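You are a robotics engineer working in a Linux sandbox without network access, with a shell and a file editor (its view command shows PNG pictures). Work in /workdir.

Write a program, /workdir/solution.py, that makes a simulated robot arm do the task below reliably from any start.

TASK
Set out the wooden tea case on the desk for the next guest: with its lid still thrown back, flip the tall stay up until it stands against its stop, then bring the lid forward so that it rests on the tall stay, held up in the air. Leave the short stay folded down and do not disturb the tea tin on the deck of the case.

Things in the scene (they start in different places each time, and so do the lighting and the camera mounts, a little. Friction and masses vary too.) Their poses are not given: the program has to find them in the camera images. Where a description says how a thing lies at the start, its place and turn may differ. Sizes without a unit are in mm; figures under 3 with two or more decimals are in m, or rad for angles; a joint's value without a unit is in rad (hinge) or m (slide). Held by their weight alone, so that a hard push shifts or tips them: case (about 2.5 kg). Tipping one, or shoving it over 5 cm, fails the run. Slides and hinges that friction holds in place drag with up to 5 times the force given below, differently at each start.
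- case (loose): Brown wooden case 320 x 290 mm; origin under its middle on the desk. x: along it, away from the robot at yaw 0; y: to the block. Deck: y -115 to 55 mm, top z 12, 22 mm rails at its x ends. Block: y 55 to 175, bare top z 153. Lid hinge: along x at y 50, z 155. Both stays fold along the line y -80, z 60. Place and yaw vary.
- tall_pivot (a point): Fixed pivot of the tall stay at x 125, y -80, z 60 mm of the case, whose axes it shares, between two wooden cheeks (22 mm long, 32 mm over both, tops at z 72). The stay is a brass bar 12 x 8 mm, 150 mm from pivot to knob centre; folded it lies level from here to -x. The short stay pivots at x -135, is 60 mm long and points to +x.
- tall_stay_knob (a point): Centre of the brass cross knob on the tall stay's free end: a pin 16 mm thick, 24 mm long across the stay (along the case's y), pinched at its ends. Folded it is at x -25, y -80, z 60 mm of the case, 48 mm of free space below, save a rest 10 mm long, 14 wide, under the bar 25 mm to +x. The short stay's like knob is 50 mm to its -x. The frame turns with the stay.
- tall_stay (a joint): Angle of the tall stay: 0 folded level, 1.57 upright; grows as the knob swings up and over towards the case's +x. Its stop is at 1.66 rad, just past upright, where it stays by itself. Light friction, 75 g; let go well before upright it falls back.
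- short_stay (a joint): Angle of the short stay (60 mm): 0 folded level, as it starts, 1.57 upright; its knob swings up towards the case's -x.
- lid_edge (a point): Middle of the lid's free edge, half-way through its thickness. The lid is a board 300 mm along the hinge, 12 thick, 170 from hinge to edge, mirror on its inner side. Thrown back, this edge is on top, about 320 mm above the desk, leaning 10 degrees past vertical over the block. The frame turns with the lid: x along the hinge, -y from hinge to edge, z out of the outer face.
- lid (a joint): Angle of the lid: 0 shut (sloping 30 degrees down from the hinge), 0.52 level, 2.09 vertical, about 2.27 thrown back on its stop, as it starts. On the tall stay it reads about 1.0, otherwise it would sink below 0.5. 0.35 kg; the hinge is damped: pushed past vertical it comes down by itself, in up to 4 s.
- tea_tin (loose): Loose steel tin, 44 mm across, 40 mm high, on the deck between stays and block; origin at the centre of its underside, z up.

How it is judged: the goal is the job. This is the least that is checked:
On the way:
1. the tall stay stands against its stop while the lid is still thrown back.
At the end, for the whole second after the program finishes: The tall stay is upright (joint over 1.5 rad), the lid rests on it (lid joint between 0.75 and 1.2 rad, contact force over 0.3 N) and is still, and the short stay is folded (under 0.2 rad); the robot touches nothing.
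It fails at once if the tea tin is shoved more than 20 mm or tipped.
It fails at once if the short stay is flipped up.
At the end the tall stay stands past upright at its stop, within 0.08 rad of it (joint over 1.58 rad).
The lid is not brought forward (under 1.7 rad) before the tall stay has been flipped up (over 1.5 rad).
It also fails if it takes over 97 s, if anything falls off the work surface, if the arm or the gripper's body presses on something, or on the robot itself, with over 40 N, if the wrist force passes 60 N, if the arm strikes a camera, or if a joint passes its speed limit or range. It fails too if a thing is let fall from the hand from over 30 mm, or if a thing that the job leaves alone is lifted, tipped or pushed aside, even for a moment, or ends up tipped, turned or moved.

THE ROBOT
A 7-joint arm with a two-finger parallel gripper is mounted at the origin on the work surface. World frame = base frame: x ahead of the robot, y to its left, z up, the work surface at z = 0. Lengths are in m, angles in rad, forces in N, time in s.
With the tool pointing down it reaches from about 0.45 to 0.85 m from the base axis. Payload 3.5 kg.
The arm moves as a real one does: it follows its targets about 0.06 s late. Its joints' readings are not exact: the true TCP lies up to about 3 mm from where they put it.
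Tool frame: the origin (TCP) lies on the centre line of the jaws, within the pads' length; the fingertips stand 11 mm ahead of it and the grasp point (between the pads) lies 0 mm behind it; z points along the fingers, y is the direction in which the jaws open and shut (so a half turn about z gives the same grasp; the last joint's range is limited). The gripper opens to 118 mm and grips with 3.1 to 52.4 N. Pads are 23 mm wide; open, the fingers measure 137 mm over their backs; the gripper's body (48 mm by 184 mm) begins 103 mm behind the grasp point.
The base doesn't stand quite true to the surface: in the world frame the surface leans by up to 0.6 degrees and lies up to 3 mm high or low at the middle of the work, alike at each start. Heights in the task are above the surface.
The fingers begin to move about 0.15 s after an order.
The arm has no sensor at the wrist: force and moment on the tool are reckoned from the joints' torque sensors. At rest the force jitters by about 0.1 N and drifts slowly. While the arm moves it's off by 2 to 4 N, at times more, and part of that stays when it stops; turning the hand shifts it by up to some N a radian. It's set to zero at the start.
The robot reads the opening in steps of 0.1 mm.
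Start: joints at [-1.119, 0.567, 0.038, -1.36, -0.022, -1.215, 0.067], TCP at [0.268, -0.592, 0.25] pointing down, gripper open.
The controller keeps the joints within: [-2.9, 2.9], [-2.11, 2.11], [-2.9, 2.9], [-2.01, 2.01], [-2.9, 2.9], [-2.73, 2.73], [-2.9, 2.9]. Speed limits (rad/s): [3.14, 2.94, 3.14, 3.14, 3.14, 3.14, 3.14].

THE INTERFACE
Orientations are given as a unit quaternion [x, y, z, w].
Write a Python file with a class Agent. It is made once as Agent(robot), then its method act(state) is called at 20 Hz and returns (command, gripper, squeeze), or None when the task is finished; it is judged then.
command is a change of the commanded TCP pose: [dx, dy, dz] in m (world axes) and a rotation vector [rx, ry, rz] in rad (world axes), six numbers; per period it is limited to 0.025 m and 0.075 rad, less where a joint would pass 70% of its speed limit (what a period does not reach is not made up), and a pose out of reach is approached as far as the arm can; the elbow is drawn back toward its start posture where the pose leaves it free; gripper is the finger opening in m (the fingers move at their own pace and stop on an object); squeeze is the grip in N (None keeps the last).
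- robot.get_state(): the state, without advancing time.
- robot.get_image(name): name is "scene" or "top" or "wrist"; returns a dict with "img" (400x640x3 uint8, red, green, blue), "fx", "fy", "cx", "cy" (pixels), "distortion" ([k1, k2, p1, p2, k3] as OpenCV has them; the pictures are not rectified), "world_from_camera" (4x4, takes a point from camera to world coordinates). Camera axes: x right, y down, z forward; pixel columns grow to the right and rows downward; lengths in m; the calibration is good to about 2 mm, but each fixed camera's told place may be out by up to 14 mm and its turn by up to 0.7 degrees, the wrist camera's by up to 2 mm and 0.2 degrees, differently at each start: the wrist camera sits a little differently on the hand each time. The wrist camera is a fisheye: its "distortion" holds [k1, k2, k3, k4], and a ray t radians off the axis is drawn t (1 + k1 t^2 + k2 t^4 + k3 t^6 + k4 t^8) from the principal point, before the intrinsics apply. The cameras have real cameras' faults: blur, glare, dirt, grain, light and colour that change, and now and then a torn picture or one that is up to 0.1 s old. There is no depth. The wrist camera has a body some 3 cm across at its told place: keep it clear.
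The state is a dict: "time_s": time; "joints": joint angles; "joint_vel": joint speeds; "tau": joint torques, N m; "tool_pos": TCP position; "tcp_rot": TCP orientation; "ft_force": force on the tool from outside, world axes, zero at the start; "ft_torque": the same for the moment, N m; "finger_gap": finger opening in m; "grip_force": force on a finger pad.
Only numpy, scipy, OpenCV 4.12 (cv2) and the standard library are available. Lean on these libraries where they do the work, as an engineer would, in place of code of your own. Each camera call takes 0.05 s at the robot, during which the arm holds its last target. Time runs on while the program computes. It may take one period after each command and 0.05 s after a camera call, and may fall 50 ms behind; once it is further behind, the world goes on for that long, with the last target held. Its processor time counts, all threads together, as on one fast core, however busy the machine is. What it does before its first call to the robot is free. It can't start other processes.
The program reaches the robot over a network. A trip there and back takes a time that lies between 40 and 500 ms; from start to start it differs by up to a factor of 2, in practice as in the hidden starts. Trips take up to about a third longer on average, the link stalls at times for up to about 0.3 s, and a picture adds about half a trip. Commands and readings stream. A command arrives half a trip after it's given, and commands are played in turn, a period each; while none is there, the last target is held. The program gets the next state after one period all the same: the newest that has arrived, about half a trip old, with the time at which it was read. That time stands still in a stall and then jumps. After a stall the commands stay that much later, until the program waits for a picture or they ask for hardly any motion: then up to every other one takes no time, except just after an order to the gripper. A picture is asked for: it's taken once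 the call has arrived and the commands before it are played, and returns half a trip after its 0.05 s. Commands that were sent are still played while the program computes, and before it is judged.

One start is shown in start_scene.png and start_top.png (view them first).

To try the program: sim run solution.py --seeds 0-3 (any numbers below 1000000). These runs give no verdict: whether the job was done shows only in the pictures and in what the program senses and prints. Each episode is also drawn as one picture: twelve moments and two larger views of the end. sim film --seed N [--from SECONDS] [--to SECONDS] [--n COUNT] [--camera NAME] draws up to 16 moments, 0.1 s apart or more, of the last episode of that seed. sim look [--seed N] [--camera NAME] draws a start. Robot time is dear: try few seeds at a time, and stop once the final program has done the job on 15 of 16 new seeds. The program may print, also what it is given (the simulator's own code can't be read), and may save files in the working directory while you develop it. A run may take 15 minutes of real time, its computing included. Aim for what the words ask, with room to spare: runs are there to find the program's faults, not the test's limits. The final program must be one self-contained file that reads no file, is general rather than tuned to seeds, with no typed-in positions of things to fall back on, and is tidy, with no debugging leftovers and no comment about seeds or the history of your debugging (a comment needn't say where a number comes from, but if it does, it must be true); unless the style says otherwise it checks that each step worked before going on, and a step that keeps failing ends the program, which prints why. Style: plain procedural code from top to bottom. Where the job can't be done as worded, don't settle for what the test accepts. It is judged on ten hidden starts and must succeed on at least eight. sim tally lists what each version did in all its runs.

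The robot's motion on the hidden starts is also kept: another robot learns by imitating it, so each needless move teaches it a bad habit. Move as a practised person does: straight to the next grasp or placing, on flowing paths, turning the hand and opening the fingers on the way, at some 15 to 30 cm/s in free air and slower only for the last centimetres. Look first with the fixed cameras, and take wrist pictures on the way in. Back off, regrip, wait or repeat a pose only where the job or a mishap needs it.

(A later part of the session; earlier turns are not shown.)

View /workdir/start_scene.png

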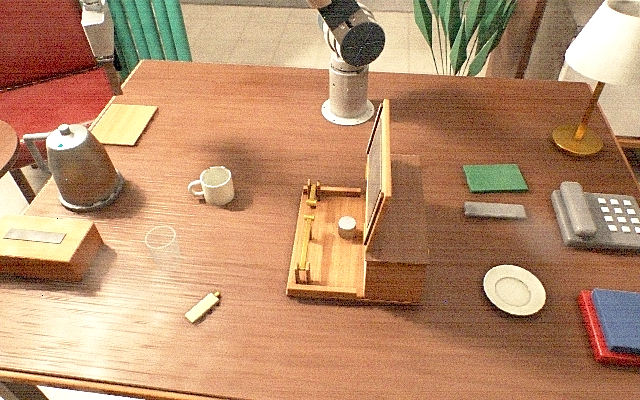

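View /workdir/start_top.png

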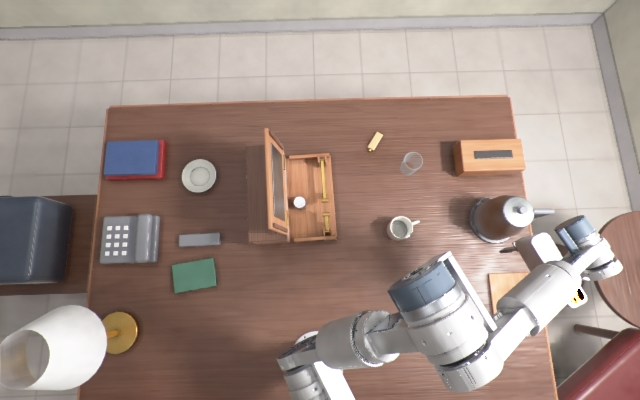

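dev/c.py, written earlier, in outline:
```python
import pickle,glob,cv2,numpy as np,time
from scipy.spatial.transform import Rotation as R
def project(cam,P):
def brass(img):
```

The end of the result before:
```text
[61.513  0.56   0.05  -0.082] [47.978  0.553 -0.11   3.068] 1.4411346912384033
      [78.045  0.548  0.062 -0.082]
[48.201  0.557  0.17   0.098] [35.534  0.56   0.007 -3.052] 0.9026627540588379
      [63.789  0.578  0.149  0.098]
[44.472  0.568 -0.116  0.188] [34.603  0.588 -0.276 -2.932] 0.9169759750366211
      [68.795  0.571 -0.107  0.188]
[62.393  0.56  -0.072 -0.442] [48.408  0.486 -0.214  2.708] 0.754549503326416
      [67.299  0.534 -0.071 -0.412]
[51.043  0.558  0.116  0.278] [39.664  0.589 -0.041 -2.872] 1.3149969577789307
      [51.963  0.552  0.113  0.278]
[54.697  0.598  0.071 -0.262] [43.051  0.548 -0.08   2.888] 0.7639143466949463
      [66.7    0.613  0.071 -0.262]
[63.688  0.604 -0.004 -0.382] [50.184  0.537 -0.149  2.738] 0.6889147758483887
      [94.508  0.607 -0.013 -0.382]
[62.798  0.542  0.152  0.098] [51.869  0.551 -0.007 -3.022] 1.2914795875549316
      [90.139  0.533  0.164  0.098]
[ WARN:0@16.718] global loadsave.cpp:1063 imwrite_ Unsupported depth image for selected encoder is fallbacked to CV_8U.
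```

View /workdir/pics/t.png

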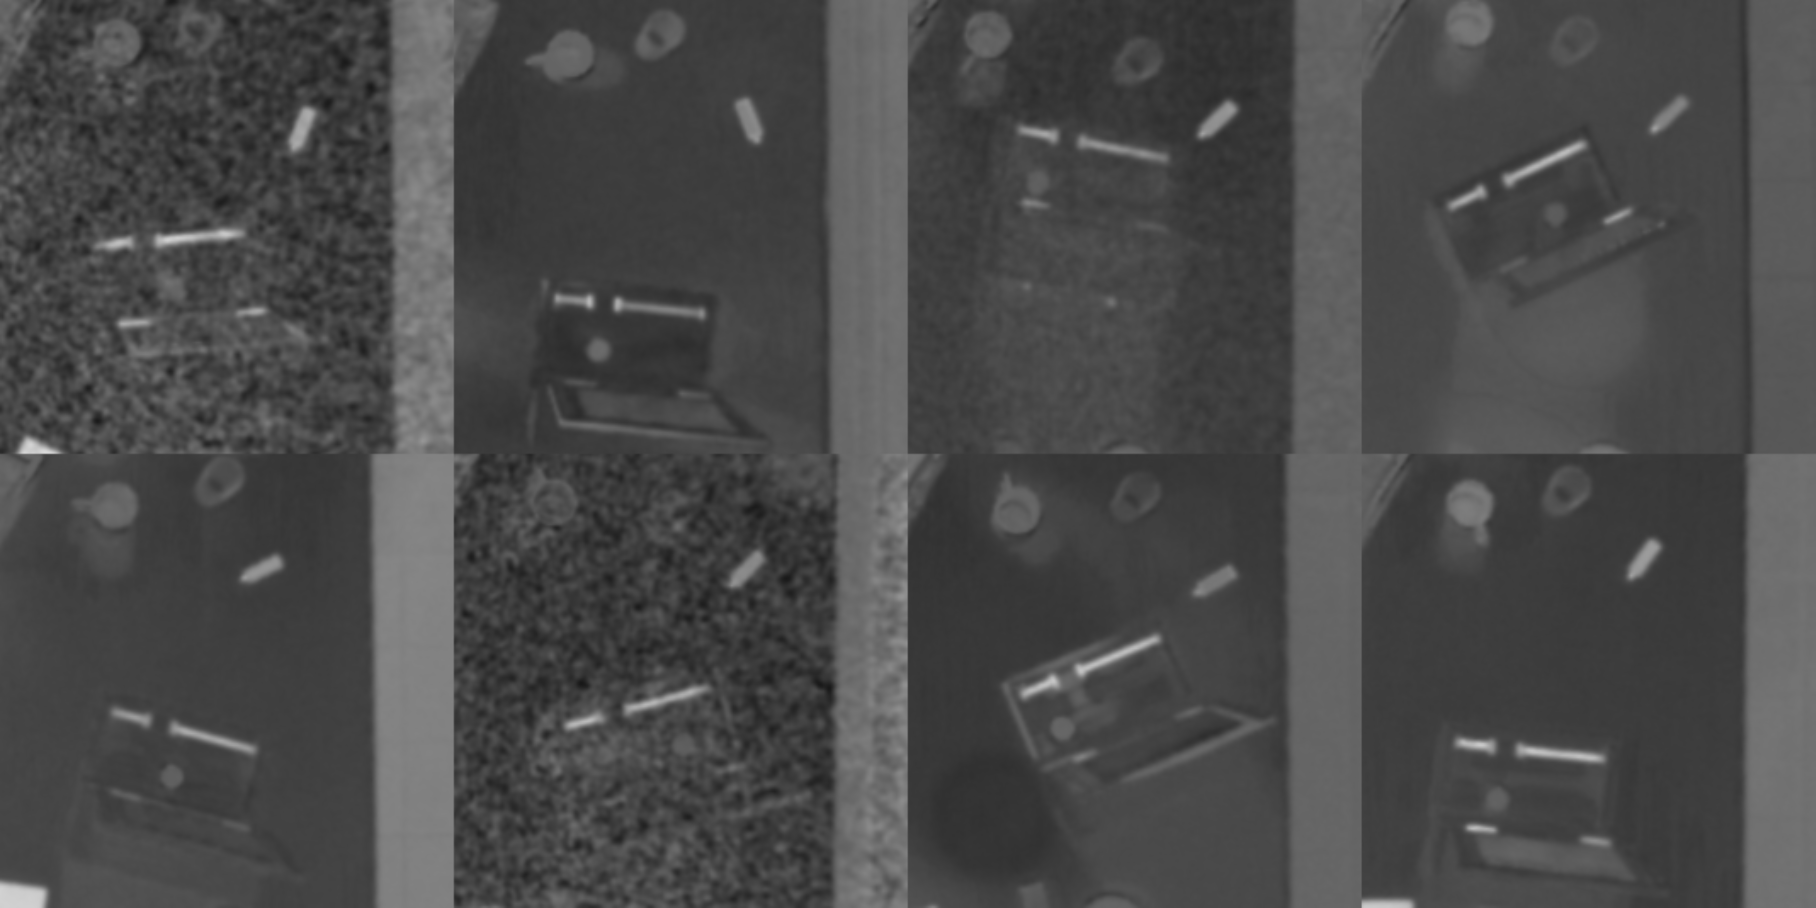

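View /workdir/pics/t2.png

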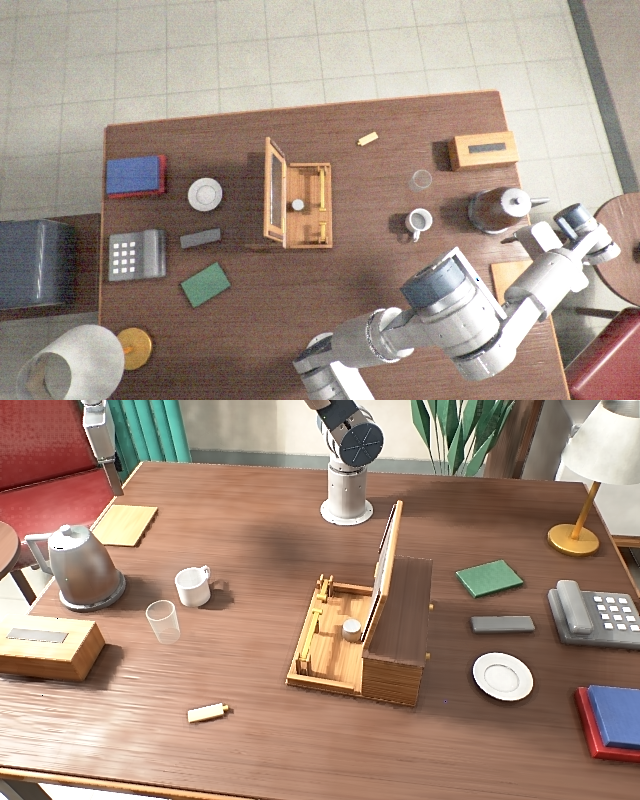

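```bash
cd /workdir; cat > dev/tri.py <<'E'
import sys;sys.path.insert(0,'dev')
from c import *
from scipy.optimize import least_squares
d=pickle.load(open(sorted(glob.glob('data/g_*.pkl'))[0],'rb'))
for a,b in(((519,200),(66,127)),((419,218),(192,175))):
  print(least_squares(lambda p:np.r_[project(d['top'],p)[0]-a,project(d['scene'],p)[0]-b],[.5,-.5,.2]).x)
E
python3 dev/tri.py
cat > dev/p1.py <<'E'
import cv2, numpy as np, pickle, time
from scipy.spatial.transform import Rotation as R
cv2.setNumThreads(1)
LOG={'st':[],'im':[]}
def project(cam,P):
    T=cam['world_from_camera']; p=(np.reshape(P,(-1,3))-T[:3,3])@T[:3,:3]
    K=np.array([[cam['fx'],0,cam['cx']],[0,cam['fy'],cam['cy']],[0,0,1]])
    d=np.asarray(cam['distortion'],float); z=np.zeros(3)
    if len(d)==4: return cv2.fisheye.projectPoints(p[None],z,z,K,d)[0].reshape(-1,2)
    return cv2.projectPoints(p,z,z,K,d)[0].reshape(-1,2)
def brass(img):
    f=cv2.GaussianBlur(img.astype(np.float32),(0,0),0.7)
    return 2*f[...,1]-f[...,0]-f[...,2]
RECT=[(-.025,.131,.006),(-.033,-.017,.012),(-.141,-.075,.006),(-.083,-.067,.012)]
def find(cam,c,half,s,yaws):
    n=int(half/s/8)*2+1; g=(np.arange(n)-(n-1)/2)*8*s
    X,Y=np.meshgrid(c[0]+g,c[1]+g)
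    uv=project(cam,np.dstack([X,Y,0*X+.061])).reshape(n,n,2).astype(np.float32)
    uv=cv2.resize(uv,None,fx=8,fy=8)
    m=cv2.remap(brass(cam['img']),uv,None,cv2.INTER_LINEAR)
    a,b=np.meshgrid(np.arange(-int(.16/s),int(.16/s)+1)*s,np.arange(-int(.03/s),int(.03/s)+1)*s)
    t=0*a
    for x0,x1,h in RECT: t=np.maximum(t,np.clip(np.minimum(np.minimum(a-x0,x1-a),h-abs(b))/s+.5,0,1))
    t=t.astype(np.float32); t=cv2.GaussianBlur(t,(0,0),.8)-cv2.GaussianBlur(t,(0,0),.009/s)
    out=[];mid=(8*n-1)/2
    for yaw in yaws:
        w=cv2.warpAffine(m,cv2.getRotationMatrix2D((mid,mid),np.degrees(yaw),1),m.shape)
        _,v,_,(i,j)=cv2.minMaxLoc(cv2.matchTemplate(w,t,cv2.TM_CCORR)/np.sum(t*t))
        p=R.from_euler('z',yaw).apply([(i+t.shape[1]//2-mid)*s,(j+t.shape[0]//2-mid)*s+.08,0])
        out.append((v,c[0]+p[0],c[1]+p[1],yaw))
    return np.array(max(out))[1:]
def W(c,p): return R.from_euler('z',c[2]).apply(p)+[c[0],c[1],0]
class Agent:
    def __init__(s,robot):
        s.r=robot; s.g=s.job(); s.grip=.08
    def act(s,st):
        s.st=st; LOG['st'].append(st)
        o=next(s.g,None)
        if o is None: pickle.dump(LOG,open('/workdir/data/p_%d.pkl'%(time.time()*1000),'wb'))
        else: st['cmd']=s.p.copy()
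        return o
    def pic(s,n):
        i=s.r.get_image(n); i['st']=s.r.get_state(); i['name']=n; LOG['im'].append(i); return i
    def go(s,f,T,yaw=None):
        n=int(T*20); y0=s.yaw; yaw=y0 if yaw is None else yaw
        for k in range(1,n+1):
            u=k/n; u=u**3*(10-15*u+6*u*u); p=f(u); y=y0+(yaw-y0)*u
            d=np.r_[p-s.p,0,0,y-s.yaw]; s.p=p; s.yaw=y
            yield d,s.grip,4.
    def wait(s,T):
        for k in range(int(T*20)): yield np.zeros(6),s.grip,4.
    def bez(s,*P):
        P=[s.p.copy(),*P]
        def f(u):
            Q=np.array(P)
            while len(Q)>1: Q=Q[:-1]*(1-u)+Q[1:]*u
            return Q[0]
        return f
    def job(s):
        s.p=np.array(s.st['tool_pos']); x=R.from_quat(s.st['tcp_rot']).apply([1,0,0]); s.yaw=np.arctan2(x[1],x[0])
        c=find(s.pic('top'),(.6,0),.42,.003,np.arange(-.8,.8,.03)); print(c)
        L=W(c,[-.015,-.08,.18])
        yield from s.go(s.bez((s.p+L)/2+[0,0,.13],L),3.2,c[2])
        yield from s.wait(.15)
        im=s.pic('wrist'); print(L,im['st']['tool_pos'])
        c=find(im,W(c,[0,-.08,0]),.21,.001,c[2]+np.arange(-.05,.05,.005)); print(c); LOG['c']=c
        s.grip=.05
        yield from s.go(s.bez(W(c,[-.025,-.08,.13]),W(c,[-.025,-.08,.058])),1.3,c[2])
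        yield from s.wait(.15); s.pic('wrist')
        s.grip=0
        yield from s.wait(1.2); s.pic('wrist')
        yield from s.go(lambda u:W(c,[.125-.15*np.cos(1.675*u),-.08,.058+.15*np.sin(1.675*u)]),2.8)
        yield from s.wait(.5); s.pic('wrist')
        s.grip=.05
        yield from s.wait(.6); s.pic('wrist')
        yield from s.go(s.bez(W(c,[.135,-.08,.36]),W(c,[.09,-.04,.37]),W(c,[.08,.04,.37])),1.3)
        s.grip=0
        yield from s.go(s.bez(W(c,[.08,.125,.37]),W(c,[.08,.125,.305])),1.)
        yield from s.wait(.15); s.pic('wrist')
        yield from s.go(s.bez(W(c,[.08,.02,.305])),1.5)
        yield from s.go(s.bez(W(c,[.08,.02,.35])),.6)
        for k in range(5):
            yield from s.wait(.15); s.pic('wrist')
        s.pic('scene')
E
sim run dev/p1.py --seeds 0-1 --film
```

```text
[ 0.4578261  -0.64321539  0.2171413 ]
[ 0.45400929 -0.351486    0.08576826]
seed 0: ran (24.96 s, 0.13 s of it while the program computed)
  peaks (forces smoothed over 0.04 s; joint_speed as a share of its limit): {'wrist_N': 8.81, 'joint_speed': 0.21}
  printed:
    [ 0.56435475 -0.0721936  -0.44      ]
    [ 0.51670831 -0.13818464  0.18      ] [ 0.51585968 -0.13860874  0.18032786]
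    [ 0.5487388  -0.07013075 -0.42      ]
seed 1: ran (24.93 s, 0.08 s of it while the program computed)
  peaks (forces smoothed over 0.04 s; joint_speed as a share of its limit): {'wrist_N': 8.19, 'joint_speed': 0.22}
  printed:
    [0.55452095 0.16779796 0.1       ]
    [0.54758256 0.08670013 0.18      ] [0.54754198 0.0859     0.18083909]
    [0.56303506 0.14804929 0.1       ]
seed 0 drawn, picture: /workdir/pics/film_10_0.png
seed 1 drawn, picture: /workdir/pics/film_10_1.png
2 run
```

View /workdir/pics/film_10_0.png

```bash
cd /workdir; cat > dev/v.py <<'E'
import pickle,glob,cv2,numpy as np,sys
np.set_printoptions(precision=4,suppress=True,linewidth=200)
for k,f in enumerate(sorted(glob.glob('data/p_*.pkl'))):
    L=pickle.load(open(f,'rb'))
    t=[i['img'][...,::-1] for i in L['im']]
    while len(t)%3:t.append(t[0]*0)
    cv2.imwrite(f'pics/v{k}.png',np.vstack([np.hstack(t[i:i+3]) for i in range(0,len(t),3)]))
    if k==0:
      for s in L['st'][60::3]: print('%.2f'%s['time_s'],s['tool_pos'],s.get('cmd'),s['ft_force'].round(1),'%.4f %.1f'%(s['finger_gap'],s['grip_force']))
E
python3 dev/v.py
```

View /workdir/pics/v0.png

View /workdir/pics/v1.png

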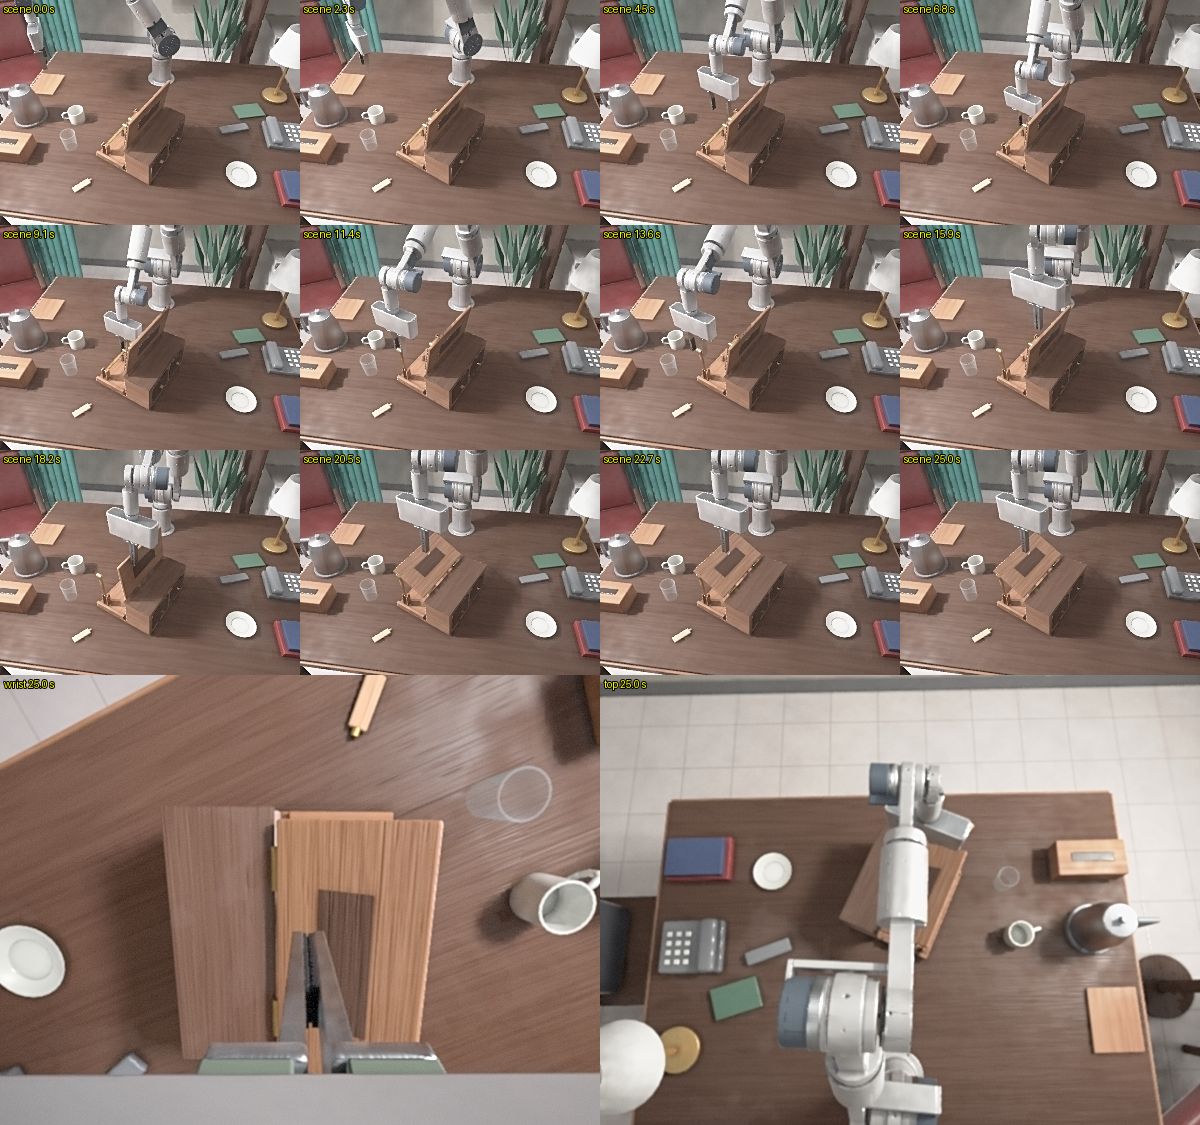

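```text
3.46 [ 0.4978 -0.1723  0.2089] [ 0.5165 -0.1386  0.1803] [-5.9  0.7  1.2] 0.0800 0.0
3.59 [ 0.5063 -0.157   0.1973] [ 0.5167 -0.1382  0.18  ] [-4.6  0.1 -0.9] 0.0800 0.0
3.81 [ 0.5148 -0.1412  0.1849] [ 0.5167 -0.1382  0.18  ] [-4.7 -1.5 -0.6] 0.0800 0.0
4.67 [ 0.5164 -0.1386  0.1806] [ 0.5161 -0.1381  0.1787] [-5.6 -0.2 -1.7] 0.0800 0.0
4.79 [ 0.5165 -0.1386  0.1807] [ 0.5129 -0.1373  0.1714] [-5.7 -0.2 -1.5] 0.0800 0.0
4.99 [ 0.5167 -0.1386  0.1808] [ 0.5072 -0.1361  0.1559] [-5.7 -0.2 -1.6] 0.0800 0.0
5.12 [ 0.5168 -0.1379  0.1804] [ 0.5009 -0.1347  0.1331] [-5.8 -0.6 -1.2] 0.0800 0.0
5.28 [ 0.5187 -0.1388  0.1773] [ 0.4963 -0.1337  0.1067] [-4.6 -1.   0.7] 0.0551 0.0
5.43 [ 0.5113 -0.1372  0.1636] [ 0.494  -0.1331  0.0823] [-4.2 -2.1  0.6] 0.0502 0.0
5.57 [ 0.5057 -0.1359  0.1468] [ 0.4934 -0.133   0.0655] [-4.2 -0.6 -0.4] 0.0501 0.0
5.73 [ 0.5004 -0.1346  0.1232] [ 0.4933 -0.133   0.0586] [-3.3 -1.1  2.3] 0.0501 0.0
5.88 [ 0.4962 -0.1338  0.0976] [ 0.4933 -0.133   0.058 ] [-3.3 -0.1 -0. ] 0.0501 0.0
6.04 [ 0.4942 -0.1333  0.0729] [ 0.4933 -0.133   0.058 ] [-5.   0.3  0. ] 0.0501 0.0
6.80 [ 0.4927 -0.1332  0.0588] [ 0.4933 -0.133   0.058 ] [-3.6  0.  -0.3] 0.0501 0.0
7.00 [ 0.4927 -0.1332  0.0588] [ 0.4933 -0.133   0.058 ] [-3.6  0.1 -0.4] 0.0501 0.0
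7.14 [ 0.4926 -0.1331  0.0583] [ 0.4933 -0.133   0.058 ] [-3.9  0.3  0.2] 0.0501 0.0
7.29 [ 0.492  -0.1329  0.058 ] [ 0.4933 -0.133   0.058 ] [-3.4  0.3 -0.4] 0.0406 0.0
7.44 [ 0.4918 -0.1327  0.0579] [ 0.4933 -0.133   0.058 ] [-6.   1.3 -1. ] 0.0240 4.0
7.59 [ 0.4925 -0.133   0.0582] [ 0.4933 -0.133   0.058 ] [-6.3  1.4 -1.5] 0.0240 4.0
7.73 [ 0.4931 -0.1333  0.0585] [ 0.4933 -0.133   0.058 ] [-6.5  1.7 -2. ] 0.0240 4.0
7.89 [ 0.4933 -0.1334  0.0587] [ 0.4933 -0.133   0.058 ] [-5.9  1.3 -2. ] 0.0240 4.0
8.72 [ 0.4933 -0.1334  0.0587] [ 0.4933 -0.133   0.0588] [-6.   0.6 -1.7] 0.0240 4.0
8.85 [ 0.4933 -0.1334  0.0587] [ 0.4933 -0.133   0.062 ] [-6.   0.6 -1.7] 0.0240 4.0
9.01 [ 0.4933 -0.1334  0.0587] [ 0.4936 -0.1331  0.0687] [-6.2  0.5 -1.7] 0.0240 4.0
9.17 [ 0.4933 -0.1334  0.0591] [ 0.4947 -0.1336  0.0794] [-6.  -0.3 -2.1] 0.0240 4.0
9.32 [ 0.4933 -0.1334  0.06  ] [ 0.4973 -0.1348  0.094 ] [-4.1 -1.2 -1.7] 0.0240 4.0
9.45 [ 0.4934 -0.1334  0.0635] [ 0.5024 -0.137   0.1117] [-4.2 -2.2 -3.2] 0.0240 4.0
9.62 [ 0.4943 -0.1337  0.0752] [ 0.5108 -0.1408  0.1314] [-5.  -3.1 -2.8] 0.0240 4.0
9.75 [ 0.4958 -0.1344  0.0862] [ 0.5229 -0.1462  0.1512] [-4.6 -4.1 -3.5] 0.0240 4.0
9.87 [ 0.4985 -0.1355  0.0989] [ 0.5386 -0.1532  0.1694] [-4.9 -3.7 -3.2] 0.0240 4.0
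10.05 [ 0.5057 -0.1375  0.1218] [ 0.5568 -0.1613  0.1846] [-7.8 -4.5 -3.2] 0.0240 4.0
10.21 [ 0.5165 -0.1408  0.143 ] [ 0.576  -0.1699  0.1957] [-7.  -5.7 -4.4] 0.0240 4.0
10.36 [ 0.5308 -0.1474  0.1627] [ 0.5947 -0.1783  0.2029] [-3.7 -0.9 -3.6] 0.0240 4.0
10.53 [ 0.5506 -0.1564  0.1849] [ 0.6114 -0.1857  0.2066] [-5.3 -2.3 -5.8] 0.0241 4.0
10.65 [ 0.5659 -0.1636  0.1961] [ 0.6249 -0.1918  0.2079] [-3.8 -3.5 -6.1] 0.0241 4.0
10.82 [ 0.5865 -0.1732  0.2058] [ 0.6347 -0.1961  0.2079] [-6.2 -3.6 -5.5] 0.0241 4.0
10.97 [ 0.6037 -0.1812  0.2107] [ 0.6408 -0.1989  0.2076] [-5.5 -2.5 -7.7] 0.0241 4.0
11.12 [ 0.6188 -0.1873  0.2127] [ 0.6438 -0.2002  0.2073] [-8.  -2.9 -7.2] 0.0241 4.0
11.22 [ 0.6279 -0.1914  0.213 ] [ 0.6445 -0.2005  0.2072] [-7.6 -1.7 -2.2] 0.0241 4.0
11.42 [ 0.6389 -0.1966  0.2112] [ 0.6445 -0.2005  0.2072] [-10.3   1.7   5.8] 0.0241 4.0
11.53 [ 0.6416 -0.1975  0.21  ] [ 0.6445 -0.2005  0.2072] [-10.5   3.9   5.4] 0.0241 4.0
11.71 [ 0.6439 -0.1979  0.2098] [ 0.6445 -0.2005  0.2072] [-10.    4.3   4.9] 0.0241 4.0
11.87 [ 0.6441 -0.1979  0.2098] [ 0.6445 -0.2005  0.2072] [-10.1   4.1   4.7] 0.0241 4.0
12.67 [ 0.6441 -0.1979  0.2098] [ 0.6445 -0.2005  0.2072] [-10.2   4.3   5.8] 0.0241 4.0
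12.82 [ 0.6441 -0.1979  0.2098] [ 0.6445 -0.2005  0.2072] [-10.1   4.4   5.8] 0.0241 4.0
12.98 [ 0.6441 -0.1979  0.2098] [ 0.6445 -0.2005  0.2072] [-10.1   4.4   5.9] 0.0241 4.0
13.12 [ 0.6441 -0.1986  0.2098] [ 0.6445 -0.2005  0.2074] [-4.6  0.8 -0.2] 0.0292 0.0
13.89 [ 0.645  -0.2009  0.2084] [ 0.644  -0.2002  0.2199] [-6.4  0.7 -0.4] 0.0501 0.0
14.06 [ 0.645  -0.2009  0.2084] [ 0.6418 -0.1973  0.258 ] [-6.7  0.7 -0.3] 0.0501 0.0
14.20 [ 0.6451 -0.2009  0.2084] [ 0.6367 -0.1859  0.3076] [-6.6  0.7 -0.4] 0.0501 0.0
14.32 [ 0.6452 -0.2007  0.2083] [ 0.6306 -0.1614  0.3459] [-5.9  0.1 -0.6] 0.0501 0.0
14.52 [ 0.6419 -0.1988  0.2364] [ 0.6282 -0.1272  0.3642] [-4.5 -0.6 -2.8] 0.0501 0.0
14.62 [ 0.6401 -0.1968  0.2671] [ 0.6314 -0.094   0.3693] [-4.3 -1.  -3.4] 0.0501 0.0
14.80 [ 0.6332 -0.1827  0.3231] [ 0.6362 -0.0728  0.37  ] [-4.1 -2.1 -0.4] 0.0501 0.0
14.97 [ 0.6284 -0.1493  0.3558] [ 0.6381 -0.0664  0.37  ] [-5.5 -1.5 -0. ] 0.0501 0.0
15.07 [ 0.6288 -0.125   0.3641] [ 0.6387 -0.0649  0.37  ] [-5.4 -1.9  0.2] 0.0501 0.0
15.27 [ 0.6343 -0.0843  0.3681] [ 0.6449 -0.051   0.3693] [-5.2 -1.1 -1.1] 0.0501 0.0
15.38 [ 0.6373 -0.0714  0.3707] [ 0.6566 -0.0248  0.3635] [-5.8 -2.  -1.7] 0.0501 0.0
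15.56 [ 0.6381 -0.0671  0.3719] [ 0.667  -0.0015  0.3471] [-5.8 -2.6 -1.8] 0.0501 0.0
15.68 [ 0.6395 -0.0642  0.3718] [0.6718 0.0093 0.3245] [-4.2 -1.6 -1.4] 0.0450 0.0
15.84 [ 0.6486 -0.0448  0.3698] [0.6727 0.0113 0.3084] [-6.8 -2.1  0.5] 0.0117 0.0
16.01 [ 0.6602 -0.0122  0.3579] [0.6728 0.0114 0.305 ] [-5.7 -0.3  1.6] 0.0005 0.0
16.16 [0.6724 0.0072 0.3397] [0.6728 0.0114 0.305 ] [-4.7 -0.5  0.1] 0.0005 0.0
16.98 [0.673  0.0108 0.3056] [0.6724 0.0106 0.305 ] [-3.6  0.5 -1.4] 0.0005 0.0
17.12 [0.6729 0.0109 0.3055] [0.6703 0.0058 0.305 ] [-3.5  0.6 -0.9] 0.0005 0.0
17.27 [0.6728 0.0109 0.3054] [ 0.6658 -0.0043  0.305 ] [-3.5  0.6 -1.1] 0.0005 0.0
17.43 [0.6728 0.0107 0.3055] [ 0.6592 -0.019   0.305 ] [-3.6  0.1 -1.2] 0.0005 0.0
17.58 [0.6714 0.0099 0.3037] [ 0.6513 -0.0366  0.305 ] [-4.3 -0.5 -2.4] 0.0005 0.0
17.73 [0.6678 0.004  0.3033] [ 0.6435 -0.0541  0.305 ] [-5.2  2.1 -1.8] 0.0005 0.0
17.83 [ 0.6641 -0.0057  0.3045] [ 0.6369 -0.0689  0.305 ] [-4.6  2.5 -0.8] 0.0005 0.0
18.02 [ 0.6549 -0.0283  0.3059] [ 0.6324 -0.0789  0.305 ] [-2.1  1.7  1.2] 0.0005 0.5
18.18 [ 0.6466 -0.0473  0.3059] [ 0.6303 -0.0837  0.305 ] [-3.8  2.2 -1.1] 0.0005 0.5
18.32 [ 0.6392 -0.0641  0.3057] [ 0.6299 -0.0845  0.305 ] [-3.6 -1.2 -1. ] 0.0005 0.2
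18.47 [ 0.634  -0.076   0.3058] [ 0.6299 -0.0845  0.3097] [-3.3 -0.1  0.6] 0.0005 0.0
18.62 [ 0.6309 -0.083   0.3058] [ 0.6299 -0.0845  0.3275] [-4.4  0.6 -0.5] 0.0005 0.0
18.77 [ 0.63   -0.0849  0.3057] [ 0.6299 -0.0845  0.3453] [-4.8  1.2 -1.1] 0.0005 0.0
18.90 [ 0.6299 -0.0849  0.3061] [ 0.6299 -0.0845  0.35  ] [-3.6  0.5 -1.7] 0.0005 0.0
19.07 [ 0.6284 -0.0853  0.3172] [ 0.6299 -0.0845  0.35  ] [-4.3 -1.2 -3.1] 0.0005 0.0
19.85 [ 0.6297 -0.0847  0.3511] [ 0.6299 -0.0845  0.35  ] [-5.  -0.6 -2.3] 0.0005 0.0
20.63 [ 0.6301 -0.0848  0.3516] [ 0.6299 -0.0845  0.35  ] [-4.8 -0.2 -2.2] 0.0005 0.0
21.42 [ 0.6301 -0.0848  0.3516] [ 0.6299 -0.0845  0.35  ] [-4.9 -0.1 -2.1] 0.0005 0.0
22.15 [ 0.6301 -0.0848  0.3516] [ 0.6299 -0.0845  0.35  ] [-4.9  0.  -2.1] 0.0005 0.0
```

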